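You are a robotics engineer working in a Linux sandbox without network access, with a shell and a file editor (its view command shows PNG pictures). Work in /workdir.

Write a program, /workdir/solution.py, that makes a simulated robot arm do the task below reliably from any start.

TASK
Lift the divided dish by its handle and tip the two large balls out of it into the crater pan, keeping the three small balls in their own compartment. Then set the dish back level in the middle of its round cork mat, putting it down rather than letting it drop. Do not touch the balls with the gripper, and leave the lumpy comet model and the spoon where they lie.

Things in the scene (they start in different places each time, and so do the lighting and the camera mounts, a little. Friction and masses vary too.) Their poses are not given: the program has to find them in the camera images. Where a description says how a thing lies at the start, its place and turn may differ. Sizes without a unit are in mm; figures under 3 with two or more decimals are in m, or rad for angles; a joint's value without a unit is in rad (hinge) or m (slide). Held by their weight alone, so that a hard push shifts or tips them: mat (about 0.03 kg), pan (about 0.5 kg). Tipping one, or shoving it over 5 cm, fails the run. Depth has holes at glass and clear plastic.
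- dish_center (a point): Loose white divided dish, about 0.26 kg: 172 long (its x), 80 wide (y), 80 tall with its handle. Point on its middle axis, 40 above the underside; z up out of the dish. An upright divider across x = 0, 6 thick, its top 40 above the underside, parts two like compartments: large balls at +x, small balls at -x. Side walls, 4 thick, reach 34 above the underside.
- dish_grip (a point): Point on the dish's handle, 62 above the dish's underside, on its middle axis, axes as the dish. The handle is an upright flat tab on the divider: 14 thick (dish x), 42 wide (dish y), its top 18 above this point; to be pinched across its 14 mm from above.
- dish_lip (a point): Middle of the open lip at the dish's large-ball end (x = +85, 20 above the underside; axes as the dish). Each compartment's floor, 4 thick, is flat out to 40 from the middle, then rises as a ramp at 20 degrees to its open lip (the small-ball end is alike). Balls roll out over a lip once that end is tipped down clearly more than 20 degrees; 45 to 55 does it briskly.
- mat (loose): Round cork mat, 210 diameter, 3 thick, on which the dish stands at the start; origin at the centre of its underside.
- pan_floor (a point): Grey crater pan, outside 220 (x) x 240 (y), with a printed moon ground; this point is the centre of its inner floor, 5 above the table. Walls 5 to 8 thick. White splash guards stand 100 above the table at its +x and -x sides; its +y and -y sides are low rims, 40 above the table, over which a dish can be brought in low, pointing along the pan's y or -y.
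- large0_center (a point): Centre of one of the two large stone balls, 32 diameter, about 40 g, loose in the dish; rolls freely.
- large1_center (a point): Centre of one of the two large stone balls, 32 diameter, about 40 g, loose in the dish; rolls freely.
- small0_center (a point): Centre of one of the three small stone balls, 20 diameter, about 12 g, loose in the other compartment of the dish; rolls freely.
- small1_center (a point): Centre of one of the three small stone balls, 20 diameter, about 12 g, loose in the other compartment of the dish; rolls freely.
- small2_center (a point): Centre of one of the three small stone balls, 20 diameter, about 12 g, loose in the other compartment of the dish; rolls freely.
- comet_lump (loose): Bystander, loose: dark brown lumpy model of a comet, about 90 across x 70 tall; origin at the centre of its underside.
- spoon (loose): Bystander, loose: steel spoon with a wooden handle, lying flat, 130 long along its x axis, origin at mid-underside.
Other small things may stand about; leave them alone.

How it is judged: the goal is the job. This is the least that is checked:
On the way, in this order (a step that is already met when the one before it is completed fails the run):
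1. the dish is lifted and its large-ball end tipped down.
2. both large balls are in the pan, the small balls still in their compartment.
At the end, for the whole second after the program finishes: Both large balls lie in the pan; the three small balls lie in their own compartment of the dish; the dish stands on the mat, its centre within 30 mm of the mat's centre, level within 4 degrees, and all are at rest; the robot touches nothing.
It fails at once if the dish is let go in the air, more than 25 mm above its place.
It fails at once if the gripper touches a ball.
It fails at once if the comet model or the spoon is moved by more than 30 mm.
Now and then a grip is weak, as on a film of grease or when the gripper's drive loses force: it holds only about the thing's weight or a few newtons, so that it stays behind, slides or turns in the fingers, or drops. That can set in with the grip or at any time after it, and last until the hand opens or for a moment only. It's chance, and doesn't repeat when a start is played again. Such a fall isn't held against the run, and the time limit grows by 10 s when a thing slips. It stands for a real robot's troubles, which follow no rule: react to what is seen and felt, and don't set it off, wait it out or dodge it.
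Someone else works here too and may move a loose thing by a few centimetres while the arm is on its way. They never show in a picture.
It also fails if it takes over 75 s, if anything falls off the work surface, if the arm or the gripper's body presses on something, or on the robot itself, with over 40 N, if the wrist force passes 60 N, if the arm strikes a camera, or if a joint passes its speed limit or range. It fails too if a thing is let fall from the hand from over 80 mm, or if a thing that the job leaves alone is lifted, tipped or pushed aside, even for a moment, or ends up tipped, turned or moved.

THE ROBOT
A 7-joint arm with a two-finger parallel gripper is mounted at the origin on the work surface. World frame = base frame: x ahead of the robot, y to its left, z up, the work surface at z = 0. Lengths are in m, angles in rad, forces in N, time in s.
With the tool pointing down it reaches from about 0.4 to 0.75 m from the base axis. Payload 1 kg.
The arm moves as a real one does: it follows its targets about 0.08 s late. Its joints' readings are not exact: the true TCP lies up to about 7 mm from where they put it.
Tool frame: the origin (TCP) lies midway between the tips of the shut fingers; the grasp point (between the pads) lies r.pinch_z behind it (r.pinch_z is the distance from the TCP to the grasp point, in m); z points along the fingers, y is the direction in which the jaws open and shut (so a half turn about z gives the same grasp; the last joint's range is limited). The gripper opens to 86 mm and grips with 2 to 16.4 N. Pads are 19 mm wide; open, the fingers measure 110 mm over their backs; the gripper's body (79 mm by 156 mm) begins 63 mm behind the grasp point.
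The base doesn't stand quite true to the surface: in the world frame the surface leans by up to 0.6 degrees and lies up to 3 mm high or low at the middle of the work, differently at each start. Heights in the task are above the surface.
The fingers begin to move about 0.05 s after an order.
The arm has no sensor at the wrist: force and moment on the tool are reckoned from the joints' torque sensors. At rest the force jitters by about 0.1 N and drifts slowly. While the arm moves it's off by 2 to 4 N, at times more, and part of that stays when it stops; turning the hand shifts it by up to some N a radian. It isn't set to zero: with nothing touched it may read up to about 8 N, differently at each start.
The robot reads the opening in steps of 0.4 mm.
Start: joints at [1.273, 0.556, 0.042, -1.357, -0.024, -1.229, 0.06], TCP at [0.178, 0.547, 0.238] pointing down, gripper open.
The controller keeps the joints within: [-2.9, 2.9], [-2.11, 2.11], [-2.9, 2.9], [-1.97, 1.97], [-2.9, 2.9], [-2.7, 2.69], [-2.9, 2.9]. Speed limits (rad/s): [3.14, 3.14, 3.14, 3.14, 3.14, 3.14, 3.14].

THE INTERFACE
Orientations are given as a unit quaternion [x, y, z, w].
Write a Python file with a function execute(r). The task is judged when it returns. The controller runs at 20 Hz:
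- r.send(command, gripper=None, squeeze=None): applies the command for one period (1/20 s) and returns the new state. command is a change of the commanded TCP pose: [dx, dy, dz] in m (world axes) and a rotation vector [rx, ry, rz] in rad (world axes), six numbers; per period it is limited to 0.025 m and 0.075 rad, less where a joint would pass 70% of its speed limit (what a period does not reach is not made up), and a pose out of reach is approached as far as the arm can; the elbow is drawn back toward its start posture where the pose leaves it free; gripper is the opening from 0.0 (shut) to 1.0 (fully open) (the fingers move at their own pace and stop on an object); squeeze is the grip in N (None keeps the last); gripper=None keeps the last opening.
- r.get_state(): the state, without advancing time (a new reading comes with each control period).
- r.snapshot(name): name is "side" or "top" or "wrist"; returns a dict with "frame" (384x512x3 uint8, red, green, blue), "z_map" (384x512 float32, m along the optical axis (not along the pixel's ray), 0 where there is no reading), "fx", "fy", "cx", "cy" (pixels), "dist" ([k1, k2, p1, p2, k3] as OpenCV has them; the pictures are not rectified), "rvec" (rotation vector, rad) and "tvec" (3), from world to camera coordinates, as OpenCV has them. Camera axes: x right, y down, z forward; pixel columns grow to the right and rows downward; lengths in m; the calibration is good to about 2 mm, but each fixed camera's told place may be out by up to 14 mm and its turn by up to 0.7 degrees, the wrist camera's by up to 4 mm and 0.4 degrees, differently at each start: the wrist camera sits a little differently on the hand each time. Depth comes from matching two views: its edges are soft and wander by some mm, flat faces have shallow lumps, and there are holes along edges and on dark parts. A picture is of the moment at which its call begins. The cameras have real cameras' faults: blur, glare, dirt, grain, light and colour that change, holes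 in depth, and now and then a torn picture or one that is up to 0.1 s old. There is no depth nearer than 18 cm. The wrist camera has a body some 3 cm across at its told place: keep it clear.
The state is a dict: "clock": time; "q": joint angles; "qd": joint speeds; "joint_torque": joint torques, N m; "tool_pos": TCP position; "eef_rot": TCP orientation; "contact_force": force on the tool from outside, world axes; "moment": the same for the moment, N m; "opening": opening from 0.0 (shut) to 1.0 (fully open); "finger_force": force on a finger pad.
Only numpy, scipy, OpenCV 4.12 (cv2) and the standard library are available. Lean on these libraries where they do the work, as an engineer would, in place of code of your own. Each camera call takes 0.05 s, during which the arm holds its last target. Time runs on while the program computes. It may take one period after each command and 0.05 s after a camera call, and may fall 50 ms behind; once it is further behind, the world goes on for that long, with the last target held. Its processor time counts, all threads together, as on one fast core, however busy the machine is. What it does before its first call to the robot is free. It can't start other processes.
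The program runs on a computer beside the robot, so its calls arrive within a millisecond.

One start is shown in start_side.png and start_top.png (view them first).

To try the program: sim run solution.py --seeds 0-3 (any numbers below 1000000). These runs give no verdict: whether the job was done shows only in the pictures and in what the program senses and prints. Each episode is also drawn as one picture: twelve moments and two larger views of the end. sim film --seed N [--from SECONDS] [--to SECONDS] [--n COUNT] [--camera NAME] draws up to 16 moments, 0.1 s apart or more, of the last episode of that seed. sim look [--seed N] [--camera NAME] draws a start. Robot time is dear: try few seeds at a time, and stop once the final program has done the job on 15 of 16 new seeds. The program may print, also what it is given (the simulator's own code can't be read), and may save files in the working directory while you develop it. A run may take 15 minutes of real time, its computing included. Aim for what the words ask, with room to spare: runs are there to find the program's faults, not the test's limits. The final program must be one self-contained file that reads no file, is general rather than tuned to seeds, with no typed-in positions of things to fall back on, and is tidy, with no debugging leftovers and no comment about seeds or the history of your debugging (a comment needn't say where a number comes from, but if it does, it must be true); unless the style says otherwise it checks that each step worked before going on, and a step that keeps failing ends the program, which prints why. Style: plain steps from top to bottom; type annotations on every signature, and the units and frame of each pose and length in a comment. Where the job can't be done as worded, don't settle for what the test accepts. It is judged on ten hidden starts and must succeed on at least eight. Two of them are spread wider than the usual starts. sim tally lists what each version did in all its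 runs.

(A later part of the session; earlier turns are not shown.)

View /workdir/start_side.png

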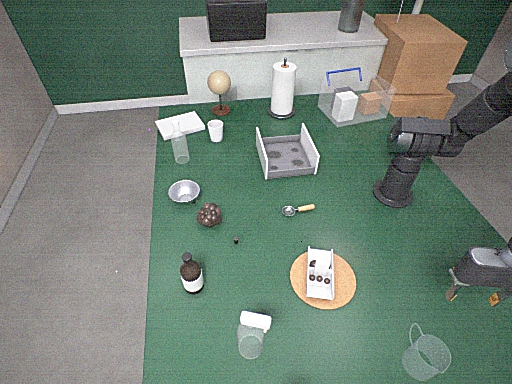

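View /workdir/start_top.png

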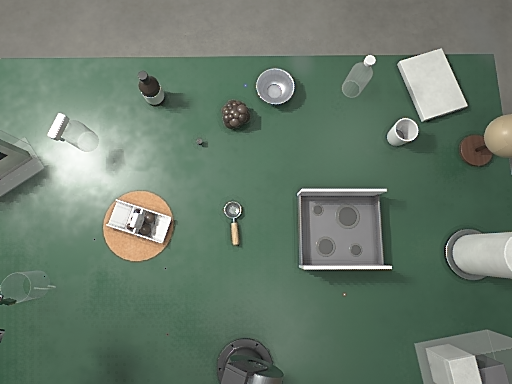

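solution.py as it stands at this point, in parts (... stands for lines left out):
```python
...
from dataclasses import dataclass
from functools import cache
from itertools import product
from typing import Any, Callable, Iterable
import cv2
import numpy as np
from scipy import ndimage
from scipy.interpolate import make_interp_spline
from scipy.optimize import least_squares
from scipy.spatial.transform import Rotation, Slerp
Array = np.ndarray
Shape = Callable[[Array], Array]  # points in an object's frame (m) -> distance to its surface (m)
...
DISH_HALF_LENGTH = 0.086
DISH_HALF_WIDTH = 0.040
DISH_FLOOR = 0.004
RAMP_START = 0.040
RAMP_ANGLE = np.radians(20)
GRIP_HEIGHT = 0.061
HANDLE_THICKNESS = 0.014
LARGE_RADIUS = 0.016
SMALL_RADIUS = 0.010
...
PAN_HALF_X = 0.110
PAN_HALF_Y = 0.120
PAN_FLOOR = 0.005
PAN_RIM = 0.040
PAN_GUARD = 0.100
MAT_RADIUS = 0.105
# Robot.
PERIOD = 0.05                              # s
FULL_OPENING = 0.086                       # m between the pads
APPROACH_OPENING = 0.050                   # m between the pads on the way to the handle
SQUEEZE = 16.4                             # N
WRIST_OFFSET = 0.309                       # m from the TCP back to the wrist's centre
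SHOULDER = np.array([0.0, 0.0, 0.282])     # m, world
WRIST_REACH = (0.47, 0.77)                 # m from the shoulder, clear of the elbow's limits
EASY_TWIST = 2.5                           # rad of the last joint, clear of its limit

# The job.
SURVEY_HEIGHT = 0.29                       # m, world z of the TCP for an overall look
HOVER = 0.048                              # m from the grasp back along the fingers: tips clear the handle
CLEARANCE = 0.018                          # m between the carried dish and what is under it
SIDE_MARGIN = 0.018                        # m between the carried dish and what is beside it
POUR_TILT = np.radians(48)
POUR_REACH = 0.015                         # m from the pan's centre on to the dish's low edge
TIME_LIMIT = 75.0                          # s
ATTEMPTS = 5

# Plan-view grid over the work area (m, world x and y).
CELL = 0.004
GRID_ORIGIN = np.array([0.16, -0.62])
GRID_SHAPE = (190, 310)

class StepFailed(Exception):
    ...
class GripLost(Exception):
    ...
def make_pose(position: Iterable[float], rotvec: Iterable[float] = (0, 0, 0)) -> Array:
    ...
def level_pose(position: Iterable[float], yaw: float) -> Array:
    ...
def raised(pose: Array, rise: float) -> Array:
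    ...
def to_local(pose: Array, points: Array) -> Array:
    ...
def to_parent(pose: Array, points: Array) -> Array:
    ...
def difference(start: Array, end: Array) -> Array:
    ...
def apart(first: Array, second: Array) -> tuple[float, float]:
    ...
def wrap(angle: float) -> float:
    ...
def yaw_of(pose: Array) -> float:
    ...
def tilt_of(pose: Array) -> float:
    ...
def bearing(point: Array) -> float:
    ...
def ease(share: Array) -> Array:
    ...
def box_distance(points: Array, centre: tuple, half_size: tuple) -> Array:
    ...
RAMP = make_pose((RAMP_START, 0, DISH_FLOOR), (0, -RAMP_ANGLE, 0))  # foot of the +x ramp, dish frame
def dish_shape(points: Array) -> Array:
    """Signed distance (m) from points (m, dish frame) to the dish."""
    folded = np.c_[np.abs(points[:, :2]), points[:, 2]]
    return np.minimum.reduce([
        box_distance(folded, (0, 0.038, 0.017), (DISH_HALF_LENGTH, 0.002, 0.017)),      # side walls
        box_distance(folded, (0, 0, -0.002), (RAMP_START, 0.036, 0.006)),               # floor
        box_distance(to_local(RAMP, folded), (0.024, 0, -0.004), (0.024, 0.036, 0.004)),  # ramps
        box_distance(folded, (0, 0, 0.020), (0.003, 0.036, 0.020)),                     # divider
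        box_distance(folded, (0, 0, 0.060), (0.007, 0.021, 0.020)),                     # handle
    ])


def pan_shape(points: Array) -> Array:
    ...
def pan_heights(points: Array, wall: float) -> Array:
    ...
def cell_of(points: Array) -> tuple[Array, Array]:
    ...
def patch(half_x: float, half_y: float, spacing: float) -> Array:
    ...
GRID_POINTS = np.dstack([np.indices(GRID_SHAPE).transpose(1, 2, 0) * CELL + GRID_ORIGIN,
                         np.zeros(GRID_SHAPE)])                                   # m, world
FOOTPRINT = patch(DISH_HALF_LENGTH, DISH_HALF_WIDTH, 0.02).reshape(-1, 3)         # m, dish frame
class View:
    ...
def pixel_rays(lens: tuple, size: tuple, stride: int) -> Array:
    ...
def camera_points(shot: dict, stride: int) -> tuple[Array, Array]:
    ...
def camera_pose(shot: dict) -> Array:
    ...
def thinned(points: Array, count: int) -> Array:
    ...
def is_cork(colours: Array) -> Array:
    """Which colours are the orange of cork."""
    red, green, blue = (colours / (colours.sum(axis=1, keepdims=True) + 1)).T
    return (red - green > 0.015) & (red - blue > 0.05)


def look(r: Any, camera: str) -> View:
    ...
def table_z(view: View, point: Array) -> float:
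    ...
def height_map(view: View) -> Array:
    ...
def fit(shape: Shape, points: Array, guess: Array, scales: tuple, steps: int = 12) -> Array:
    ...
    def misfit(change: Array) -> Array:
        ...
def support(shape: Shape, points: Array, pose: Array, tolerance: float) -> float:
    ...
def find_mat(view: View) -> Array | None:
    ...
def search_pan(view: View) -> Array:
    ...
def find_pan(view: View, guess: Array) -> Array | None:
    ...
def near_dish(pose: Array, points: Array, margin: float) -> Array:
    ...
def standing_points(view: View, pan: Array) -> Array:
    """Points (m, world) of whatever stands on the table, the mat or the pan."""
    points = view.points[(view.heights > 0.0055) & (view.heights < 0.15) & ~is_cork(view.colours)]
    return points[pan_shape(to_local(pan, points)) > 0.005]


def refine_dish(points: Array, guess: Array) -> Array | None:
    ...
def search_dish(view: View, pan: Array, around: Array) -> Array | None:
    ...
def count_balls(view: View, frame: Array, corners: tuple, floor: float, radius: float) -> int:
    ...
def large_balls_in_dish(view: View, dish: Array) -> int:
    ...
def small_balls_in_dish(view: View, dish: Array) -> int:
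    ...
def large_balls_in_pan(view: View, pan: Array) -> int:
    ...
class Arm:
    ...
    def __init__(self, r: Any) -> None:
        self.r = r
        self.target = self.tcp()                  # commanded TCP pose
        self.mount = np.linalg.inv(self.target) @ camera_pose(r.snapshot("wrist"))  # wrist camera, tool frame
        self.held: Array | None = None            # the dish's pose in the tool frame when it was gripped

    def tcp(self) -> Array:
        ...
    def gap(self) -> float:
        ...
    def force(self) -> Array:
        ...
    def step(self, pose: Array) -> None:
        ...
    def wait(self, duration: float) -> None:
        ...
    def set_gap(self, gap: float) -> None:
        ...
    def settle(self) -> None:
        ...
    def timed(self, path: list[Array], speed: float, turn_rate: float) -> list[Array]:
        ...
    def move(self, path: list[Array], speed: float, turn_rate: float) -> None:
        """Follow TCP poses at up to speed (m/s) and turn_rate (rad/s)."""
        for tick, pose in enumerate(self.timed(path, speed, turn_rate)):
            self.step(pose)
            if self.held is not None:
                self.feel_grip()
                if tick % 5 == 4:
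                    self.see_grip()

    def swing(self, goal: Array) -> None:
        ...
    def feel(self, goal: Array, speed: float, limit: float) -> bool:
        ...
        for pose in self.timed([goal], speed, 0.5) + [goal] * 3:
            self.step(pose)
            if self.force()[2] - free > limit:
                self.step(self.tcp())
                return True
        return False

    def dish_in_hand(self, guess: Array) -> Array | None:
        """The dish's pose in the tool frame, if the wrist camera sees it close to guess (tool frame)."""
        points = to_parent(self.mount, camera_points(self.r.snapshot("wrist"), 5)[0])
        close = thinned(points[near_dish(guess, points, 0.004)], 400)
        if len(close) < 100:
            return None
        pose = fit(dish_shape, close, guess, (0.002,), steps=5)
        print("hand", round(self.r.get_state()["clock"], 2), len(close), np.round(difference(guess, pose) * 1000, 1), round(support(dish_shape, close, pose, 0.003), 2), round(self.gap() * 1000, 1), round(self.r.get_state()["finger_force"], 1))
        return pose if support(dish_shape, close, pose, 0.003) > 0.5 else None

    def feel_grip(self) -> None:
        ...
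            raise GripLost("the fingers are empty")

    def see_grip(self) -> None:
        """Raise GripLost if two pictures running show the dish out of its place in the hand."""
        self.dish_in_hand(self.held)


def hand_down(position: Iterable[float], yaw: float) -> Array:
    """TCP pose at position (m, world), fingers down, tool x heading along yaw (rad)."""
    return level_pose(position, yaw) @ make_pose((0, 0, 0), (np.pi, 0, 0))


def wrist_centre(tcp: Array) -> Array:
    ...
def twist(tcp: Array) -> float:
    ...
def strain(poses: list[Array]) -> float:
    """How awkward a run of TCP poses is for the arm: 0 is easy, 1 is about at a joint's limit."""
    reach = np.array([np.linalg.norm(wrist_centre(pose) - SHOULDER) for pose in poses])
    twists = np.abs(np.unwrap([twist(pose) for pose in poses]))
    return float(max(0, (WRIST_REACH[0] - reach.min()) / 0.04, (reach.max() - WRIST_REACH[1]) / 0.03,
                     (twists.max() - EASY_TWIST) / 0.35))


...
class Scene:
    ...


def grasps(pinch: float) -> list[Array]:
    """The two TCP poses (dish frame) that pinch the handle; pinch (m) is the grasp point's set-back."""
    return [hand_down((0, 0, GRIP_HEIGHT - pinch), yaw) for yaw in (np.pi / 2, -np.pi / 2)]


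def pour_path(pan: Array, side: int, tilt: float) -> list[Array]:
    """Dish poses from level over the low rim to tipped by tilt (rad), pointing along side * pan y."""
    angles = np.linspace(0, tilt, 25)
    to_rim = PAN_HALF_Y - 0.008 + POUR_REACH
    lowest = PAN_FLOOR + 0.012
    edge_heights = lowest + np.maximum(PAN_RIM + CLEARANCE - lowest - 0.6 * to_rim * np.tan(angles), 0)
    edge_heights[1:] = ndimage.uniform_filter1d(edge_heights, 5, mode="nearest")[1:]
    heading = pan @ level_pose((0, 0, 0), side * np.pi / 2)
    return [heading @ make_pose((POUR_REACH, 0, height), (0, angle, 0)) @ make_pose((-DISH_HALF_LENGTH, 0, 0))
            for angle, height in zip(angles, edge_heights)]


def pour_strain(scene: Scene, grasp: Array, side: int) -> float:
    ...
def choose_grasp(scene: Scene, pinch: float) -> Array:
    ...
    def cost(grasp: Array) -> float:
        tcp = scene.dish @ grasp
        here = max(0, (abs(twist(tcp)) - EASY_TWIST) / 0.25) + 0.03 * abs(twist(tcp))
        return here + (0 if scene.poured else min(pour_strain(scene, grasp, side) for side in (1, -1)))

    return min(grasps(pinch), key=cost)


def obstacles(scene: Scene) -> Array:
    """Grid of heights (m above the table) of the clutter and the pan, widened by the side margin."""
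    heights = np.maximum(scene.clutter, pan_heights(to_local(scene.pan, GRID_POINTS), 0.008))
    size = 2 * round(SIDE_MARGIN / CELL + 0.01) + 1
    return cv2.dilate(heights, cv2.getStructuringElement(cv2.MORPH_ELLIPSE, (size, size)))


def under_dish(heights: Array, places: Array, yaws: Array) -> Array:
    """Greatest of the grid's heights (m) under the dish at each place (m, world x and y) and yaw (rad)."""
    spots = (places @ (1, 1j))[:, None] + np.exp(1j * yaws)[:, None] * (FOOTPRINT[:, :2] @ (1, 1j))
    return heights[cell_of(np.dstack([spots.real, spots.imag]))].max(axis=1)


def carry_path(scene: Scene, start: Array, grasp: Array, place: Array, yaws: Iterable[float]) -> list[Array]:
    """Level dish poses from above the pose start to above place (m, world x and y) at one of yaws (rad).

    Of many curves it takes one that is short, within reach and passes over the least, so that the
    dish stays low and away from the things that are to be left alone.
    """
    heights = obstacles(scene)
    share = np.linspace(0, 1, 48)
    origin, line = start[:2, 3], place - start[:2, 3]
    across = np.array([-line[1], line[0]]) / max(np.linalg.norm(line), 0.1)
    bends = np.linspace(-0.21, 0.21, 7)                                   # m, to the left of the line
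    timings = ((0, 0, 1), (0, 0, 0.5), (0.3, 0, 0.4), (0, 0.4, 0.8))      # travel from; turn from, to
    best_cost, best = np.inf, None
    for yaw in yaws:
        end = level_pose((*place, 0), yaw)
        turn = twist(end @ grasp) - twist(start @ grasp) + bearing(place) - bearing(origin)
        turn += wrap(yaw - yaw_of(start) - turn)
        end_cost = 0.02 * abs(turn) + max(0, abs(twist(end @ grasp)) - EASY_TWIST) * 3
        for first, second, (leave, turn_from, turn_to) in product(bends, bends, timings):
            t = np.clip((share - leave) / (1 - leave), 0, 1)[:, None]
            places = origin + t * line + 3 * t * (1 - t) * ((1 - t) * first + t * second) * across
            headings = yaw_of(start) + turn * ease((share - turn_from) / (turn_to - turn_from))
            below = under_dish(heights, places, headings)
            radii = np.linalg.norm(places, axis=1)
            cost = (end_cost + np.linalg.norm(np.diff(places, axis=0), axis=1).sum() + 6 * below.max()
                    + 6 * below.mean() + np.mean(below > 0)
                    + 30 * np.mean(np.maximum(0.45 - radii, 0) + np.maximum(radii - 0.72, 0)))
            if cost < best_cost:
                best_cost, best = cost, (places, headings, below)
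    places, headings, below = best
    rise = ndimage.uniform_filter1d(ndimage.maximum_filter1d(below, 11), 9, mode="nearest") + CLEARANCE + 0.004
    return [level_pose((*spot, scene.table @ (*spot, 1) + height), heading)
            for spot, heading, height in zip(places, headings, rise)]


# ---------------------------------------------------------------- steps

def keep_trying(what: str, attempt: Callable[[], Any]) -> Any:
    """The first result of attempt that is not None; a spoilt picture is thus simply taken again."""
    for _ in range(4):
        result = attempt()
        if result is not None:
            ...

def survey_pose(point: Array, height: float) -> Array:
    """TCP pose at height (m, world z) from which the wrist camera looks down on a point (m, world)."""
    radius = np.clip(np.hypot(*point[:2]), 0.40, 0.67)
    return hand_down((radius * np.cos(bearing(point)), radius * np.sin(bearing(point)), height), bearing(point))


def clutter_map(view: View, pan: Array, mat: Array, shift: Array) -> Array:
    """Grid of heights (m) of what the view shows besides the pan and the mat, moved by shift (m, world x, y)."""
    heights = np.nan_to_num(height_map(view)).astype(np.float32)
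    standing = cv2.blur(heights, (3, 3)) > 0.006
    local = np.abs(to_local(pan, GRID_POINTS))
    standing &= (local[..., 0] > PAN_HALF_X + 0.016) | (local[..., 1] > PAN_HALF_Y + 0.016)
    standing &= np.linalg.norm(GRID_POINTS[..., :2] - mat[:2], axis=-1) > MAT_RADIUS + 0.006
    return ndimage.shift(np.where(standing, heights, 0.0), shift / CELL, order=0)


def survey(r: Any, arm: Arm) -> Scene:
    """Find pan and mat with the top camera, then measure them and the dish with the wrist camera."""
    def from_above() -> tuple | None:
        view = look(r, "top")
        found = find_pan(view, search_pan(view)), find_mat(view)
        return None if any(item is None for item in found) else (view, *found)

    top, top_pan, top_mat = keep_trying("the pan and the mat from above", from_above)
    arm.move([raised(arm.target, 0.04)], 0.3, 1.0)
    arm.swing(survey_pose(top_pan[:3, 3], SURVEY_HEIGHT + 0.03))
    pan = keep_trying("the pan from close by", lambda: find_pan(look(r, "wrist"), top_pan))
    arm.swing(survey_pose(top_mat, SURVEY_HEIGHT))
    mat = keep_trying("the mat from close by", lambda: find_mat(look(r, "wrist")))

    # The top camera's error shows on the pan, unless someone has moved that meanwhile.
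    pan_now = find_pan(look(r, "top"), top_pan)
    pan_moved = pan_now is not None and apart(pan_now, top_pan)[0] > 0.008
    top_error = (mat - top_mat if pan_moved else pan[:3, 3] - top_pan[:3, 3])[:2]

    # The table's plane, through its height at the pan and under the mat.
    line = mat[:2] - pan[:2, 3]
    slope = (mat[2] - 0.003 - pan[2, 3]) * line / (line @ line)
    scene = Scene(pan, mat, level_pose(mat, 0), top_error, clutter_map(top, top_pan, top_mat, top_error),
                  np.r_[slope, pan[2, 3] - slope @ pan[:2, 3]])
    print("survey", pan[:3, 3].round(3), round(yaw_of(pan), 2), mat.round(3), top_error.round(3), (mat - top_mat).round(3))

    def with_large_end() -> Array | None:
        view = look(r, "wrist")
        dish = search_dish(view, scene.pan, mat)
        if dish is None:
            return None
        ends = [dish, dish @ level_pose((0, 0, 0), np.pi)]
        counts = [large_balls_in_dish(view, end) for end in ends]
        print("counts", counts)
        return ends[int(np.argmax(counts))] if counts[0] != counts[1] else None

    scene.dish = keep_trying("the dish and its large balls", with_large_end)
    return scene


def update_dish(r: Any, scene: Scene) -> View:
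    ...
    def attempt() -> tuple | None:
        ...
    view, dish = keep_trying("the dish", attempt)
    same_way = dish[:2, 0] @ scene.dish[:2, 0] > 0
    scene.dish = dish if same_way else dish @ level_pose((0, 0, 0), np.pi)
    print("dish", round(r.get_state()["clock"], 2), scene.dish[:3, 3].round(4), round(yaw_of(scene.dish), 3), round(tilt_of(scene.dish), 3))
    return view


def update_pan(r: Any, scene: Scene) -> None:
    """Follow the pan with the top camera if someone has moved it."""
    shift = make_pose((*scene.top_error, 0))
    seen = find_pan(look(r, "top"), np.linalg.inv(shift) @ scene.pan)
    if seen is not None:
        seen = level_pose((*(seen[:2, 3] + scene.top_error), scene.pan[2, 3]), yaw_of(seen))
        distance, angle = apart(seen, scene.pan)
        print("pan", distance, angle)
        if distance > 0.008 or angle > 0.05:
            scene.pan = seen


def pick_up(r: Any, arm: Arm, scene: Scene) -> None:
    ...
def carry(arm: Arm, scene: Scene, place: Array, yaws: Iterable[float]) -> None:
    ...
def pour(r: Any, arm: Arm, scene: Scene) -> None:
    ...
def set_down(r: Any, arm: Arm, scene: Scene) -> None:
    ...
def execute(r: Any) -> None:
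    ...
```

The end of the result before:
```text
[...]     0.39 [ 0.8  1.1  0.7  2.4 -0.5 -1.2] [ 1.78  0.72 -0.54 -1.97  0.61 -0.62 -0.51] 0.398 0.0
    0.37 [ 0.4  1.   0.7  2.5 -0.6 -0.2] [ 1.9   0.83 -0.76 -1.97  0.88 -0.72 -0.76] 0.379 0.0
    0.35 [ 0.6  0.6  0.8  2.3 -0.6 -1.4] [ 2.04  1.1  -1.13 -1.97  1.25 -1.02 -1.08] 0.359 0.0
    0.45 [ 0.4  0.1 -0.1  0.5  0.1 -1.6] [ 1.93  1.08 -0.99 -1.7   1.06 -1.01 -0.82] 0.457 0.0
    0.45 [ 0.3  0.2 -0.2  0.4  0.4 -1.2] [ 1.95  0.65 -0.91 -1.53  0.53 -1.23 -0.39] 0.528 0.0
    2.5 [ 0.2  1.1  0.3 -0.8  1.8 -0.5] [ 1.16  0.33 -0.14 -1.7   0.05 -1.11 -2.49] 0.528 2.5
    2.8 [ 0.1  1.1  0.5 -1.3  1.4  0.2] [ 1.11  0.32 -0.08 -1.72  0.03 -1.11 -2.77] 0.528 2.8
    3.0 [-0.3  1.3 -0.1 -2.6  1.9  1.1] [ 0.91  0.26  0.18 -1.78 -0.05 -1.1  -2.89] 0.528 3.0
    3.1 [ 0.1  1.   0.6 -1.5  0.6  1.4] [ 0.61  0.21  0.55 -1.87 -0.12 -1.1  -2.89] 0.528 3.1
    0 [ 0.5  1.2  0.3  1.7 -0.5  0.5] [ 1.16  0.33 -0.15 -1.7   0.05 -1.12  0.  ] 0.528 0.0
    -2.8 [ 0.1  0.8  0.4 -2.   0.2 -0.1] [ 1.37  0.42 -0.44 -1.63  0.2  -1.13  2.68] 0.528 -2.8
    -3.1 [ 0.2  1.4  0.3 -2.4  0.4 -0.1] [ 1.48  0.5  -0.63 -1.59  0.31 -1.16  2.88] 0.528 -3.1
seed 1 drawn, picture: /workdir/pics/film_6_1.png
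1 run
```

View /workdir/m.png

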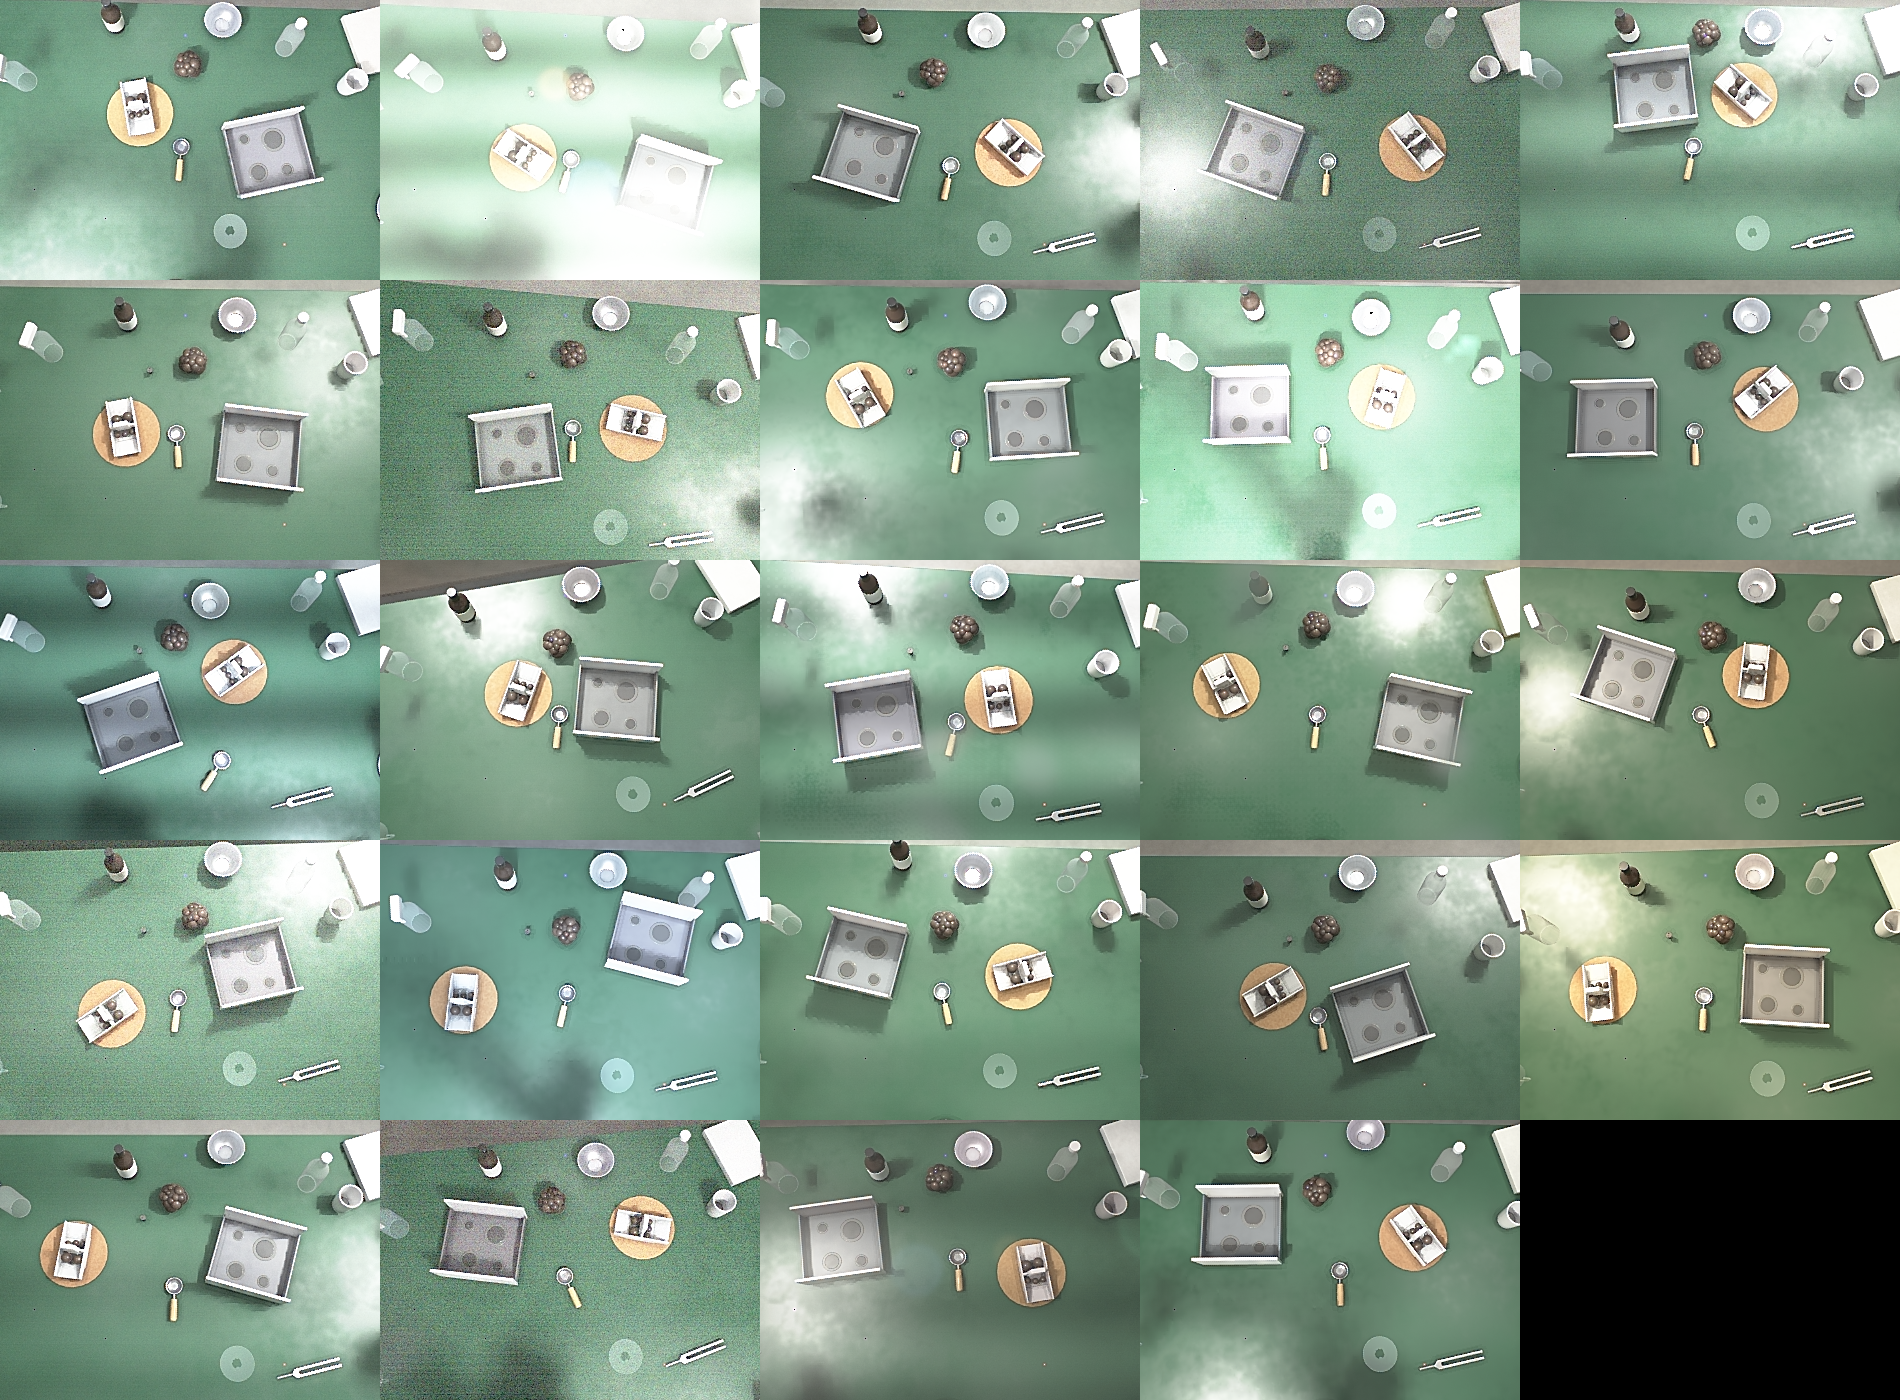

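```bash
cd /workdir; cat > ed.py <<'E'
import re
s=open('solution.py').read()
def rep(a,b):
    global s
    assert s.count(a)==1,(s.count(a),a)
    s=s.replace(a,b)
def between(a,b,new):
    global s
    i=s.index(a); j=s.index(b,i) if b else len(s)
    s=s[:i]+new+s[j:]
rep('''        box_distance(folded, (0, 0, -0.002), (RAMP_START, 0.036, 0.006)),               # floor
        box_distance(to_local(RAMP, folded), (0.024, 0, -0.004), (0.024, 0.036, 0.004)),  # ramps
''','''        box_distance(folded, (0, 0, -0.016), (RAMP_START, 0.036, 0.020)),               # floor
        box_distance(to_local(RAMP, folded), (0.019, 0, -0.02), (0.029, 0.036, 0.02)),  # ramps
''')
rep('"""Signed distance (m) from points (m, dish frame) to the dish."""','"""Signed distance (m) from points (m, dish frame) to the dish, taken as solid below its floor."""')
rep("(red - green > 0.015) & (red - blue > 0.05)","(red - green > -0.003) & (red - blue > 0.045)")
rep("    points = view.points[(view.heights > 0.0055) & (view.heights < 0.15) & ~is_cork(view.colours)]",
    "    lowest = np.where(is_cork(view.colours), 0.009, 0.0055)\n    points = view.points[(view.heights > lowest) & (view.heights < 0.15)]")
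rep("WRIST_REACH = (0.47, 0.77) ","WRIST_REACH = (0.46, 0.76) ")
rep("reach.min()) / 0.04, (reach.max() - WRIST_REACH[1]) / 0.03","reach.min()) / 0.10, (reach.max() - WRIST_REACH[1]) / 0.04")
rep("EASY_TWIST) / 0.35))","EASY_TWIST) / 0.5))")
rep("EASY_TWIST) / 0.25)","EASY_TWIST) / 0.5)")
rep("POUR_TILT =","PAN_MARGIN = 0.055                         # m by which the pan may have been moved unseen\nSLIP = 0.003                               # m the dish may sink in the fingers\nHOME_TOLERANCE = 0.018                     # m between the centres of dish and mat\nPOUR_TILT =")
rep("POUR_REACH = 0.015                         # m from the pan's centre on to the dish's low edge\n","POUR_REACH = 0.015                         # m from the pan's centre on to the dish's low edge\nRIM_BEHIND = PAN_HALF_Y - 0.006 + POUR_REACH  # m from that edge back to the rim\n")
rep("    to_rim = PAN_HALF_Y - 0.008 + POUR_REACH\n","")
rep("0.6 * to_rim","0.6 * RIM_BEHIND")
rep('''    heading = pan @ level_pose((0, 0, 0), side * np.pi / 2)
    return [heading @ make_pose((POUR_REACH, 0, height), (0, angle, 0)) @ make_pose((-DISH_HALF_LENGTH, 0, 0))
            for angle, height in zip(angles, edge_heights)]
''','''    return [over_pan(pan, side, height, angle) for height, angle in zip(edge_heights, angles)]
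''')
rep('def pour_path(','''def over_pan(pan: Array, side: int, height: float, tilt: float) -> Array:
    """Dish pose along side * pan y, tipped by tilt (rad), its low edge at height (m, pan frame)."""
    return (pan @ level_pose((0, 0, 0), side * np.pi / 2) @ make_pose((POUR_REACH, 0, height), (0, tilt, 0))
            @ make_pose((-DISH_HALF_LENGTH, 0, 0)))


def pour_path(''')

# arm
rep('''        self.held: Array | None = None            # the dish's pose in the tool frame when it was gripped
''','''        self.grasp = np.eye(4)                    # TCP pose in the dish frame while the dish is held
        self.held_depths: Array | None = None     # m: wrist depth image of the held dish, 0 off the dish
''')
rep('''            if self.held is not None:
                self.feel_grip()
''','''            if self.held_depths is not None:
                self.feel_grip()
''')
between("    def dish_in_hand(","def hand_down(",'''    def dish(self) -> Array:
        """Commanded pose of the held dish."""
        return self.target @ np.linalg.inv(self.grasp)

    def move_dish(self, path: list[Array], speed: float, turn_rate: float) -> None:
        """Take the held dish through poses at up to speed (m/s) and turn_rate (rad/s)."""
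        self.move([dish @ self.grasp for dish in path], speed, turn_rate)

    def dish_depths(self) -> Array | None:
        """Wrist depth image (m) cut down to the dish, provided the dish is where the grasp expects it."""
        shot = self.r.snapshot("wrist")
        points = to_parent(self.grasp @ self.mount, camera_points(shot, 4)[0])  # m, dish frame
        close = near_dish(np.eye(4), points, 0.006)
        if close.sum() < 150:
            return None
        pose = fit(dish_shape, thinned(points[close], 400), np.eye(4), (0.003,), steps=8)
        on_dish = close & (np.abs(dish_shape(to_local(pose, points))) < 0.003)
        distance, angle = apart(pose, np.eye(4))
        print("in hand", close.sum(), on_dish.sum(), (difference(np.eye(4), pose) * 1000).round(1))#D
        if on_dish.sum() < 0.6 * close.sum() or distance > 0.009 or angle > 0.12:
            return None
        depths = shot["z_map"][::4, ::4].copy()
        depths[depths > 0] *= on_dish
        return depths

    def feel_grip(self) -> None:
        """Raise GripLost unless the pads still press firmly on the handle."""
        if self.gap() < HANDLE_THICKNESS - 0.004:
            raise GripLost("the fingers are empty")
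        if self.r.get_state()["finger_force"] < SQUEEZE / 2:
            raise GripLost("the fingers have lost their force")

    def see_grip(self) -> None:
        """Raise GripLost if two pictures running show that the dish has sunk or turned in the fingers."""
        for _ in range(2):
            depths = self.r.snapshot("wrist")["z_map"][::4, ::4]
            sunk = (depths - self.held_depths)[(depths > 0) & (self.held_depths > 0)]
            if len(sunk) > 0: SUNK.append((self.r.get_state()["clock"], len(sunk), np.percentile(sunk, 70) * 1000))#D
            if len(sunk) < 50 or np.percentile(sunk, 70) < SLIP:
                return
        raise GripLost("the dish has slipped in the fingers")

    def let_go(self, rise: float) -> None:
        """Open the fingers, draw them back clear of the handle and go up by rise (m)."""
        self.held_depths = None
        self.set_gap(APPROACH_OPENING)
        self.wait(0.4)
        clear = self.target @ make_pose((0, 0, -HOVER))
        self.move([clear, raised(clear, rise)], 0.25, 1.0)


SUNK = []#D
''')

between("def obstacles(","def under_dish(",'''def widened(heights: Array, margin: float) -> Array:
    """A grid of heights (m) with everything in it grown sideways by margin (m)."""
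    size = 2 * int(np.ceil(margin / CELL)) + 1
    return cv2.dilate(heights, cv2.getStructuringElement(cv2.MORPH_ELLIPSE, (size, size)))


def pan_map(pan: Array) -> Array:
    """Grid of the pan's heights (m above the table)."""
    return pan_heights(to_local(pan, GRID_POINTS), 0.008)


''')
rep('''    heights = obstacles(scene)
''','''    pan = pan_map(scene.pan)
    heights = np.maximum(widened(np.maximum(scene.clutter, pan), SIDE_MARGIN),
                         widened(np.minimum(pan, PAN_RIM), PAN_MARGIN))
    by_guard = widened(1.0 * (pan > PAN_RIM), PAN_MARGIN - 0.008)
    over_clutter = widened(1.0 * (scene.clutter > 0), SIDE_MARGIN)
    shunned = np.maximum(by_guard, over_clutter)
''')
rep("+ 6 * below.mean() + np.mean(below > 0)","+ 4 * below.mean() + 1.5 * under_dish(shunned, places, headings).mean()")
rep("30 * np.mean(np.maximum(0.45 - radii, 0)","30 * np.mean(np.maximum(0.42 - radii, 0)")
rep("# ---------------------------------------------------------------- steps",'''def resting_path(scene: Scene, dish: Array) -> list[Array]:
    """Dish poses from the pose dish to the nearest place where it can stand without spilling.

    That is a free piece of table, or the pan, with the large-ball end on its floor and the other on the rim.
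    """
    yaw = yaw_of(dish)
    heights = np.maximum(scene.clutter, pan_map(scene.pan))
    places = dish[:2, 3] + patch(0.2, 0.2, 0.01).reshape(-1, 3)[:, :2]
    places = places[np.argsort(np.linalg.norm(places - dish[:2, 3], axis=1))]
    free = under_dish(widened(heights, 0.012), places, np.full(len(places), yaw)) == 0
    free &= (np.linalg.norm(places, axis=1) > 0.38) & (np.linalg.norm(places, axis=1) < 0.73)
    rests = [level_pose((*place, scene.table @ (*place, 1)), yaw) for place in places[free][:1]]
    lean = np.arctan2(PAN_RIM - PAN_FLOOR, RIM_BEHIND)
    rests += [over_pan(scene.pan, side, PAN_FLOOR, lean) for side in (1, -1)]
    rest = min(rests, key=lambda pose: apart(dish, pose)[0] + 0.2 * abs(wrap(yaw_of(pose) - yaw)))
    if tilt_of(dish) > 0.1 and tilt_of(rest) > 0.1:
        return [raised(rest, 0.008), rest]
    way = np.linspace(dish[:2, 3], rest[:2, 3], 12)
    below = under_dish(heights, way, yaw + np.linspace(0, wrap(yaw_of(rest) - yaw), 12)).max()
    z = max(dish[2, 3], scene.table @ (*rest[:2, 3], 1) + below + 0.008)
    return [level_pose((*dish[:2, 3], z), yaw), level_pose((*rest[:2, 3], z), yaw_of(rest)),
            raised(rest, 0.008), rest]


# ---------------------------------------------------------------- steps''')

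between("def clutter_map(","def survey(",'''def clutter_map(view: View, pan: Array, mat: Array, shift: Array) -> Array:
    """Grid of heights (m) of what the view shows besides the pan and the mat, moved by shift (m, world x, y)."""
    heights = height_map(view)
    unseen = ndimage.binary_opening(np.isnan(heights), np.ones((8, 8)))  # may be glass: taken as tall
    heights = np.where(unseen, PAN_GUARD, np.nan_to_num(heights))
    heights[heights > 0.2] = 0                                           # the arm itself
    standing = cv2.blur(heights, (3, 3)) > 0.0065
    local = np.abs(to_local(pan, GRID_POINTS))
    standing &= (local[..., 0] > PAN_HALF_X + 0.016) | (local[..., 1] > PAN_HALF_Y + 0.016)
    standing &= np.linalg.norm(GRID_POINTS[..., :2] - mat[:2], axis=-1) > MAT_RADIUS + 0.012
    return ndimage.shift(np.where(standing, heights, 0.0), shift / CELL, order=0)


''')
s=re.sub(r'(print\("(survey|counts|dish)".*\))\n',r'\1#D\n',s)
between("def update_pan(",None,'''def update_pan(r: Any, arm: Arm, scene: Scene) -> bool:
    """Follow the pan with the top camera, looking past the held dish; says whether it has moved."""
    shift = make_pose((*-scene.top_error, 0))
    sightings = []
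    for _ in range(2):
        view = look(r, "top")
        keep = ~near_dish(shift @ raised(arm.dish(), -0.005), view.points, 0.025)
        seen = find_pan(View(view.points[keep], view.colours[keep], view.heights[keep], view.table),
                        shift @ scene.pan)
        if seen is None:
            print("pan unseen")#D
            continue
        sightings.append(level_pose((*(seen[:2, 3] + scene.top_error), scene.pan[2, 3]), yaw_of(seen)))
        distance, angle = apart(sightings[-1], scene.pan)
        print("pan", round(r.get_state()["clock"], 2), round(distance, 4), round(angle, 3))#D
        if distance < 0.008 and angle < 0.05:
            return False
    if len(sightings) < 2 or apart(*sightings)[0] > 0.008:
        return False
    scene.pan = sightings[-1]
    return True


def update_mat(r: Any, scene: Scene) -> None:
    """Measure the mat anew with the wrist camera; where too little of it shows, the last measurement stands."""
    mat = find_mat(look(r, "wrist"))
    print("mat", scene.mat.round(4), mat)#D
    if mat is not None:
        scene.mat = mat


def pick_up(r: Any, arm: Arm, scene: Scene) -> None:
    """Pinch the handle, looking again at each stage in case the dish has been moved."""
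    arm.grasp = choose_grasp(scene, r.pinch_z)
    hover = arm.grasp @ make_pose((0, 0, -HOVER))  # dish frame
    arm.set_gap(APPROACH_OPENING)
    arm.swing(raised(scene.dish @ hover, 0.03))
    for _ in range(8):
        update_dish(r, scene)
        distance, angle = apart(arm.target, scene.dish @ hover)
        if distance > 0.006 or angle > 0.04:
            arm.swing(scene.dish @ hover)
            continue
        blocked = arm.feel(scene.dish @ arm.grasp, 0.09, 10.0)
        print("at grasp", blocked, r.get_state()["q"].round(2), (difference(arm.tcp(), scene.dish @ arm.grasp) * 1000).round(1))#D
        if not blocked and arm.dish_depths() is not None:
            arm.set_gap(0.0)
            arm.wait(0.7)
            if abs(arm.gap() - HANDLE_THICKNESS) < 0.004:
                arm.held_depths = arm.dish_depths()
            if arm.held_depths is not None:
                return
        arm.let_go(0.02)
        arm.settle()
    raise StepFailed("could not get hold of the handle")


def carry(arm: Arm, scene: Scene, place: Array, yaws: Iterable[float]) -> None:
    """Lift the dish, check that it came along, and carry it to place (m, world x, y) at one of yaws (rad)."""
    path = carry_path(scene, arm.dish(), arm.grasp, place, yaws)
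    print("carry", round(arm.r.get_state()["clock"], 2), np.array([p[2, 3] * 1000 for p in path[::4]]).round())#D
    if apart(arm.dish(), path[0])[0] > 0.005:
        arm.move_dish(path[:1], 0.08, 0.4)
        arm.see_grip()
    arm.move_dish(path, 0.22, 1.1)
    arm.settle()


def pour(r: Any, arm: Arm, scene: Scene) -> None:
    """Bring the dish over the pan, tip the large balls out and level it again."""
    update_pan(r, arm, scene)
    side = min((1, -1), key=lambda way: pour_strain(scene, arm.grasp, way))
    print("side", side, round(pour_strain(scene, arm.grasp, side), 2))#D
    path = pour_path(scene.pan, side, POUR_TILT)
    carry(arm, scene, path[0][:2, 3], [yaw_of(path[0])])
    if update_pan(r, arm, scene):
        path = pour_path(scene.pan, side, POUR_TILT)
    if apart(arm.dish(), path[0])[0] > 0.008:
        arm.move_dish([level_pose((*path[0][:2, 3], arm.dish()[2, 3]), yaw_of(path[0])), path[0]], 0.12, 0.6)
    arm.move_dish(path, 0.10, 0.5)
    arm.wait(0.4)
    arm.see_grip()
    print("tilted", round(r.get_state()["clock"], 2), r.get_state()["q"].round(2), (difference(arm.tcp(), arm.target) * 1000).round(1))#D
    if tilt_of(arm.tcp() @ np.linalg.inv(arm.grasp)) < RAMP_ANGLE + np.radians(12):
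        raise StepFailed("the arm cannot tip the dish far enough over this pan")
    arm.settle()
    # On the way back the low edge first rises clear of the balls in the pan.
    lifts = np.maximum(PAN_FLOOR + 2 * LARGE_RADIUS + 0.008 + scene.pan[2, 3]
                       - np.array([to_parent(dish, np.array([DISH_HALF_LENGTH, 0, 0]))[2] for dish in path]), 0)
    arm.move_dish([raised(dish, lift) for dish, lift in zip(path, lifts)][-3::-1], 0.15, 0.65)
    scene.poured = True


def set_down(r: Any, arm: Arm, scene: Scene) -> None:
    """Carry the dish to the middle of the mat, lower it until the mat bears it and let go."""
    carry(arm, scene, scene.mat[:2], yaw_of(arm.dish()) + np.radians([0, -35, 35, -70, 70]))
    update_mat(r, scene)
    home = level_pose(scene.mat, yaw_of(arm.dish()))
    arm.move_dish([raised(home, arm.dish()[2, 3] - home[2, 3]), raised(home, 0.006)], 0.09, 0.4)
    arm.wait(0.2)
    touched = arm.feel(raised(home, -0.004) @ arm.grasp, 0.015, 4.5)
    print("touch", touched, (difference(home @ arm.grasp, arm.tcp()) * 1000).round(1))#D
    scene.dish = arm.dish()
    arm.let_go(0.14)


def give_up_grip(arm: Arm, scene: Scene) -> None:
    """After a slip: stand the dish down close by if it is still between the fingers, and let go."""
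    arm.held_depths = None
    if arm.gap() > HANDLE_THICKNESS - 0.004:
        *way, rest = resting_path(scene, arm.dish())
        print("rest", arm.dish()[:3, 3].round(3), rest[:3, 3].round(3), round(tilt_of(rest), 2))#D
        arm.move_dish(way, 0.2, 0.9)
        arm.feel(rest @ arm.grasp, 0.03, 5.0)
    place = arm.dish()[:2, 3]
    scene.dish = level_pose((*place, scene.table @ (*place, 1)), yaw_of(arm.dish()))
    arm.let_go(0.05)
    arm.swing(raised(scene.dish @ arm.grasp, 0.18))


def dish_is_home(r: Any, arm: Arm, scene: Scene) -> bool:
    """Look at the released dish: is it rid of the large balls and level in the middle of the mat?"""
    arm.settle()
    view = update_dish(r, scene)
    scene.poured = large_balls_in_dish(view, scene.dish) == 0
    if np.linalg.norm(scene.dish[:2, 3] - scene.mat[:2]) < MAT_RADIUS:
        update_mat(r, scene)
    off_centre = np.linalg.norm(scene.dish[:2, 3] - scene.mat[:2])
    print("home?", scene.poured, round(off_centre, 4))#D
    return scene.poured and off_centre < HOME_TOLERANCE and tilt_of(scene.dish) < np.radians(3.5)


def check_balls(r: Any, arm: Arm, scene: Scene) -> None:
    """Count the balls in the dish and in the pan, each from straight above."""
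    def most_seen(count: Callable[[View], int]) -> int:
        return max(count(look(r, "wrist")) for _ in range(2))

    over_small = to_parent(scene.dish, np.array([-0.05, 0, 0]))
    arm.swing(hand_down((*over_small[:2], arm.target[2, 3]), yaw_of(arm.target)))
    small = most_seen(lambda view: small_balls_in_dish(view, scene.dish))
    arm.swing(survey_pose(scene.pan[:3, 3], SURVEY_HEIGHT + 0.03))
    pan = keep_trying("the pan", lambda: find_pan(look(r, "wrist"), scene.pan))
    print("pan end", apart(pan, scene.pan))#D
    large = most_seen(lambda view: large_balls_in_pan(view, pan))
    if (small, large) != (3, 2):
        raise StepFailed(f"{small} of 3 small balls seen in the dish, {large} of 2 large ones in the pan")


def execute(r: Any) -> None:
    """Do the job, and print how it ended."""
    try:
        arm = Arm(r)
        scene = survey(r, arm)
        for _ in range(ATTEMPTS):
            try:
                pick_up(r, arm, scene)
                if not scene.poured:
                    pour(r, arm, scene)
                set_down(r, arm, scene)
            except GripLost as trouble:
                print(f"At {r.get_state()['clock']:.1f} s {trouble}; taking a new grip.")
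                give_up_grip(arm, scene)
            if dish_is_home(r, arm, scene):
                break
        else:
            raise StepFailed(f"the dish is not emptied and back on its mat after {ATTEMPTS} tries")
        if r.get_state()["clock"] > TIME_LIMIT - 9:
            print("Done: the dish is on its mat without the large balls; no time left to count the balls.")
            return
        check_balls(r, arm, scene)
        print("Done: two large balls in the pan, three small ones in the dish, the dish on its mat.")
    except StepFailed as failure:
        print(f"Stopped: {failure}.")
''')
open('work.py','w').write(s)
E
python3 ed.py
cat > mkdev.sh <<'E'
#!/bin/bash
# solution.py = work.py without its #D lines; dev.py = work.py + recorder ($1 = optional hook before each send)
grep -v '#D$' work.py > solution.py
cp work.py dev.py
cat >> dev.py <<EOF

_execute = execute
class _Rec:
    def __init__(s, r): s.r=r; s.pinch_z=r.pinch_z; s.L=[]; s.S=[]; s.v={}
    def get_state(s): return s.r.get_state()
    def send(s,c,gripper=None,squeeze=None):
        st=s.r.get_state()
        ${1:-pass}
        st=s.r.send(c,gripper=gripper,squeeze=squeeze); s.L.append(st); return st
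    def snapshot(s,n):
        import sys
        st=s.r.get_state(); d=s.r.snapshot(n)
        if sys._getframe(1).f_code.co_name!='see_grip': s.S.append((n,st,d))
        return d
def execute(r):
    import pickle,os
    w=_Rec(r)
    try: _execute(w)
    finally:
        t=r.get_state()['clock']; k=w.S[1][2]['tvec']
        f='/workdir/data/r%05d.pkl'%(int(abs(k[0]+k[1])*1e6)%100000)
        a=np.array(SUNK+[(0,999,0)]); print('sunk max',a[:,2].max().round(1),'n min',a[:,1].min(),a[a[:,2]>1.5].round(1).tolist())
        pickle.dump((w.L,w.S[:44]),open(f,'wb')); print('end',round(t,1),f)
EOF
E
./mkdev.sh; time sim run dev.py --seeds 10-15
```

```text
seed 10: ran (39.7 s, 1.0 s of it while the program computed)
  peaks (forces smoothed over 0.04 s; joint_speed as a share of its limit): {'wrist_N': 5.6, 'joint_speed': 0.36}
  printed:
    survey [ 0.453 -0.258 -0.003] 0.24 [0.564 0.136 0.001] [-0.004  0.01 ] [-0.012  0.004 -0.001]
    counts [2, 0]
    dish 10.46 [0.584  0.1392 0.0007] 0.22 0.019
    dish 11.23 [0.5842 0.1394 0.0008] 0.222 0.021
    at grasp False [ 0.17  0.81  0.16 -1.48 -0.14 -0.89 -1.42] [ 0.4  0.5  0.3 -0.7 -1.1  0. ]
    in hand 2884 2512 [ 0.1  1.3  0.4  4.6  3.6 -3.5]
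    in hand 3583 3114 [-2.6  1.2  0.9  5.4  4.6  2.5]
    pan 13.18 0.0011 0.0
    side -1 0.02
    carry 13.26 [20. 20. 20. 20. 26. 38. 51. 60. 60. 60. 59. 59.]
    pan unseen
    pan unseen
    tilted 24.32 [-0.86  1.01  0.29 -1.09  0.27 -1.73 -0.91] [-0.9  1.2  0.2 -0.   1.4  1.3]
    carry 27.59 [59. 59. 59. 59. 59. 59. 59. 60. 60. 55. 43. 30.]
    mat [0.564  0.136  0.0009] [0.568      0.136      0.00083862]
    touch True [ 0.5 -0.4 -0.3  0.  -1.5  0. ]
    dish 35.1 [0.566  0.1382 0.0006] -1.331 0.022
    mat [0.568  0.136  0.0008] [0.564      0.136      0.00077145]
    home? True 0.003
    pan end (0.0027363718863967724, 0.002216942860128428)
    Done: two large balls in the pan, three small ones in the dish, the dish on its mat.
    sunk max 0.7 n min 999.0 []
    end 38.4 /workdir/data/r90744.pkl
seed 11: ran (42.83 s, 0.98 s of it while the program computed)
  peaks (forces smoothed over 0.04 s; joint_speed as a share of its limit): {'wrist_N': 7.03, 'joint_speed': 0.38}
  printed:
    survey [ 0.385 -0.294 -0.007] -0.26 [ 0.448  0.136 -0.005] [0.005 0.009] [ 0.004 -0.004 -0.005]
    counts [2, 0]
    dish 11.72 [ 0.4578  0.1385 -0.0042] 1.052 0.007
    dish 12.49 [ 0.4579  0.1387 -0.004 ] 1.052 0.006
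    at grasp False [ 0.3   0.64  0.06 -1.89 -0.06 -0.62 -2.22] [ 0.5  0.5  0.3 -0.2 -1.9  0.1]
    in hand 2893 2470 [ 0.8  1.2  0.5  8.5 -1.1 -0.2]
    in hand 3599 3067 [ 0.3 -0.2  0.9  6.   5.2 -1.3]
    pan 14.44 0.0007 0.001
    side -1 0.01
    carry 14.52 [14. 14. 18. 27. 34. 34. 43. 52. 55. 55. 55. 55.]
    pan 23.42 0.0045 0.011
    tilted 27.47 [-1.08  0.87  0.19 -1.43  0.49 -1.44 -0.87] [-0.5  0.7  1.2 -1.8  0.2  0.7]
    carry 30.74 [55. 55. 55. 55. 55. 55. 55. 55. 55. 46. 37. 34.]
    mat [ 0.448   0.136  -0.0049] [ 0.448       0.14       -0.00406742]
    touch True [ 0.6 -0.1 -0.7 -0.3 -1.2 -0.4]
    dish 38.22 [ 0.4444  0.1369 -0.0046] -1.835 0.014
    mat [ 0.448   0.14   -0.0041] [ 0.444       0.14       -0.00462836]
    home? True 0.0031
    pan end (0.002776467134219321, 0.0013371570966915836)
    Done: two large balls in the pan, three small ones in the dish, the dish on its mat.
    sunk max 0.9 n min 999.0 []
    end 41.5 /workdir/data/r97022.pkl
seed 12: ran (40.88 s, 0.92 s of it while the program computed)
  peaks (forces smoothed over 0.04 s; joint_speed as a share of its limit): {'wrist_N': 6.61, 'joint_speed': 0.46}
  printed:
    survey [0.463 0.215 0.   ] -0.28 [ 0.476 -0.2    0.005] [-0.005 -0.011] [-0.004  0.     0.009]
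    counts [0, 2]
    dish 6.8 [ 0.4891 -0.2156  0.0052] -2.314 0.006
    dish 7.57 [ 0.4894 -0.2156  0.0054] -2.314 0.005
    at grasp False [-0.29  0.75 -0.12 -1.64  0.11 -0.76  0.28] [-1.2  0.4  0.1  2.5 -1.5  0.1]
    in hand 2666 2243 [0.3 0.2 0.2 2.8 1.8 0.1]
    in hand 3458 3081 [ 0.6  1.2  1.6  2.8  1.6 -0.7]
    pan 9.52 0.0028 0.003
    side 1 0.17
    carry 9.58 [24. 24. 24. 24. 25. 38. 55. 64. 63. 63. 63. 63.]
    pan unseen
    pan unseen
    tilted 24.13 [ 0.77  1.05 -0.11 -1.17 -0.35 -1.64 -2.08] [-0.8 -1.4  0.6 -2.2  0.4 -2.6]
    carry 27.41 [63. 63. 63. 63. 63. 63. 63. 64. 54. 41. 31. 24.]
    mat [ 0.476  -0.2     0.0052] [ 0.476      -0.2         0.00550175]
    touch True [ 1.5 -0.3 -1.7  0.4 -3.2  0.2]
    dish 36.08 [ 0.4758 -0.1989  0.0051] 0.072 0.007
    mat [ 0.476  -0.2     0.0055] [ 0.472     -0.2        0.0051956]
    home? True 0.004
    pan end (0.0013893182433327522, 0.004197998357626338)
    Done: two large balls in the pan, three small ones in the dish, the dish on its mat.
    sunk max 0.8 n min 999.0 []
    end 39.6 /workdir/data/r29417.pkl
seed 13: ran (42.03 s, 0.92 s of it while the program computed)
  peaks (forces smoothed over 0.04 s; joint_speed as a share of its limit): {'wrist_N': 5.68, 'joint_speed': 0.44}; upsets: ['pan was moved 32 mm at 18.3 s']
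  printed:
    survey [ 0.473  0.214 -0.   ] -0.35 [ 0.476 -0.268  0.001] [-0.013 -0.011] [-0.02  -0.008 -0.008]
    counts [0, 2]
    dish 7.38 [ 0.4921 -0.2707  0.0017] -2.5 0.019
    dish 8.16 [ 0.4925 -0.2708  0.0018] -2.501 0.019
    at grasp False [-0.4   0.8  -0.1  -1.54  0.09 -0.82  0.4 ] [-0.1  0.5  1.   0.3 -1.   0.2]
    in hand 2826 2549 [-2.8  4.   1.2 -0.6 11.7  8.2]
    in hand 3410 3064 [ 1.9  1.6  2.6  6.5  3.2 -1.4]
    pan 10.11 0.0007 0.007
    side 1 0.07
    carry 10.18 [20. 20. 20. 20. 20. 23. 41. 58. 61. 61. 61. 62.]
    pan unseen
    pan unseen
    tilted 25.33 [ 0.72  1.08 -0.08 -1.09 -0.34 -1.71 -2.05] [ 0.3 -1.   1.2  0.2  0.7 -2.9]
    carry 28.61 [62. 62. 61. 61. 61. 61. 61. 49. 31. 22. 21. 20.]
    mat [ 0.476  -0.268   0.0014] None
    touch True [ 0.6 -1.3 -1.7 -2.4 -3.1 -1.1]
    dish 37.12 [ 0.4781 -0.266   0.0013] -0.0 0.023
    mat [ 0.476  -0.268   0.0014] [ 0.484      -0.26        0.00144734]
    home? True 0.0084
    pan end (0.03215792782154473, 0.006120646398162212)
    Done: two large balls in the pan, three small ones in the dish, the dish on its mat.
    sunk max 0.8 n min 999.0 []
    end 40.7 /workdir/data/r56422.pkl
seed 14: ran (33.13 s, 1.03 s of it while the program computed)
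  peaks (forces smoothed over 0.04 s; joint_speed as a share of its limit): {'wrist_N': 6.28, 'joint_speed': 0.29}
  printed:
    survey [ 0.642  0.148 -0.003] 0.15 [ 0.64  -0.124  0.001] [ 0.002 -0.012] [-0.004 -0.008 -0.006]
    counts [2, 0]
    dish 7.14 [ 0.642  -0.119   0.0013] 0.841 0.006
    dish 7.91 [ 0.6424 -0.1189  0.0015] 0.843 0.006
    at grasp False [-0.15  0.92  0.   -1.24 -0.   -0.99  0.58] [ 0.5  0.8 -2.2  2.6  2.4  0.5]
    in hand 2630 2284 [-0.9  0.1 -2.1  6.   7.9 -1.5]
    in hand 3185 2764 [  1.4  -1.1  -0.5  -0.9 -15.2  -4.8]
    pan 9.91 0.0031 0.002
    side 1 0.0
    carry 9.97 [60. 60. 60. 60. 60. 60. 60. 60. 60. 60. 60. 59.]
    pan unseen
    pan unseen
    tilted 19.19 [ 0.65  1.14 -0.2  -1.02 -0.59 -1.38  0.61] [ 0.7  1.2 -2.5  0.7  2.8 -1.1]
    carry 22.47 [59. 59. 60. 60. 60. 60. 60. 60. 60. 60. 60. 60.]
    mat [ 0.64   -0.124   0.0011] [ 0.64       -0.128       0.00149907]
    touch True [-0.2 -0.7  0.7 -0.4 -4.1 -0.4]
    dish 29.28 [ 0.6389 -0.1293  0.0011] 1.719 0.008
    mat [ 0.64   -0.128   0.0015] [ 0.64       -0.128       0.00112559]
    home? True 0.0017
    pan end (0.0009298629726428451, 0.0017226128241847128)
    Done: two large balls in the pan, three small ones in the dish, the dish on its mat.
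    sunk max 0.6 n min 999.0 []
    end 31.8 /workdir/data/r01438.pkl
seed 15: ran (38.98 s, 0.92 s of it while the program computed)
  peaks (forces smoothed over 0.04 s; joint_speed as a share of its limit): {'wrist_N': 5.91, 'joint_speed': 0.36}
  printed:
    survey [ 0.417 -0.202 -0.005] -0.11 [0.452 0.2   0.002] [-0.     0.006] [-0.008 -0.004 -0.004]
    counts [2, 0]
    dish 9.98 [0.4668 0.2038 0.0021] 0.209 0.008
    dish 10.76 [0.4666 0.204  0.0021] 0.208 0.01
    at grasp False [ 0.4   0.67  0.08 -1.79 -0.07 -0.69 -1.27] [ 0.   0.6  0.2 -1.3 -1.  -0. ]
    in hand 2632 2340 [ -3.8   1.8   0.4  -7.6  21.9 -12.4]
    in hand 3508 3066 [-3.4  1.9  0.8  0.7  2.5 -0.9]
    pan 12.71 0.0013 0.004
    side -1 0.01
    carry 12.78 [21. 21. 22. 30. 42. 47. 54. 60. 59. 59. 59. 58.]
    pan 19.78 0.0006 0.008
    tilted 23.83 [-0.9   0.83  0.17 -1.52  0.52 -1.39 -0.89] [-1.1  0.9  0.9 -1.1  1.3  1.1]
    carry 27.12 [58. 58. 58. 58. 58. 58. 59. 59. 59. 57. 51. 46.]
    mat [0.452  0.2    0.0016] [0.456      0.2        0.00207452]
    touch True [ 1.5 -0.4 -0.6  0.1 -3.5 -0.5]
    dish 34.52 [0.4556 0.203  0.0015] -1.677 0.018
    mat [0.456  0.2    0.0021] [0.452      0.2        0.00167873]
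    home? True 0.0046
    pan end (0.0035923973100486306, 0.0020112132269916004)
    Done: two large balls in the pan, three small ones in the dish, the dish on its mat.
    sunk max 0.8 n min 999.0 []
    end 37.7 /workdir/data/r31492.pkl
seed 10 drawn, picture: /workdir/pics/film_12_10.png
seed 11 drawn, picture: /workdir/pics/film_12_11.png
seed 12 drawn, picture: /workdir/pics/film_12_12.png
seed 13 drawn, picture: /workdir/pics/film_12_13.png
seed 14 drawn, picture: /workdir/pics/film_12_14.png
seed 15 drawn, picture: /workdir/pics/film_12_15.png
6 run

real	1m41.161s
user	0m0.026s
sys	0m0.000s
```

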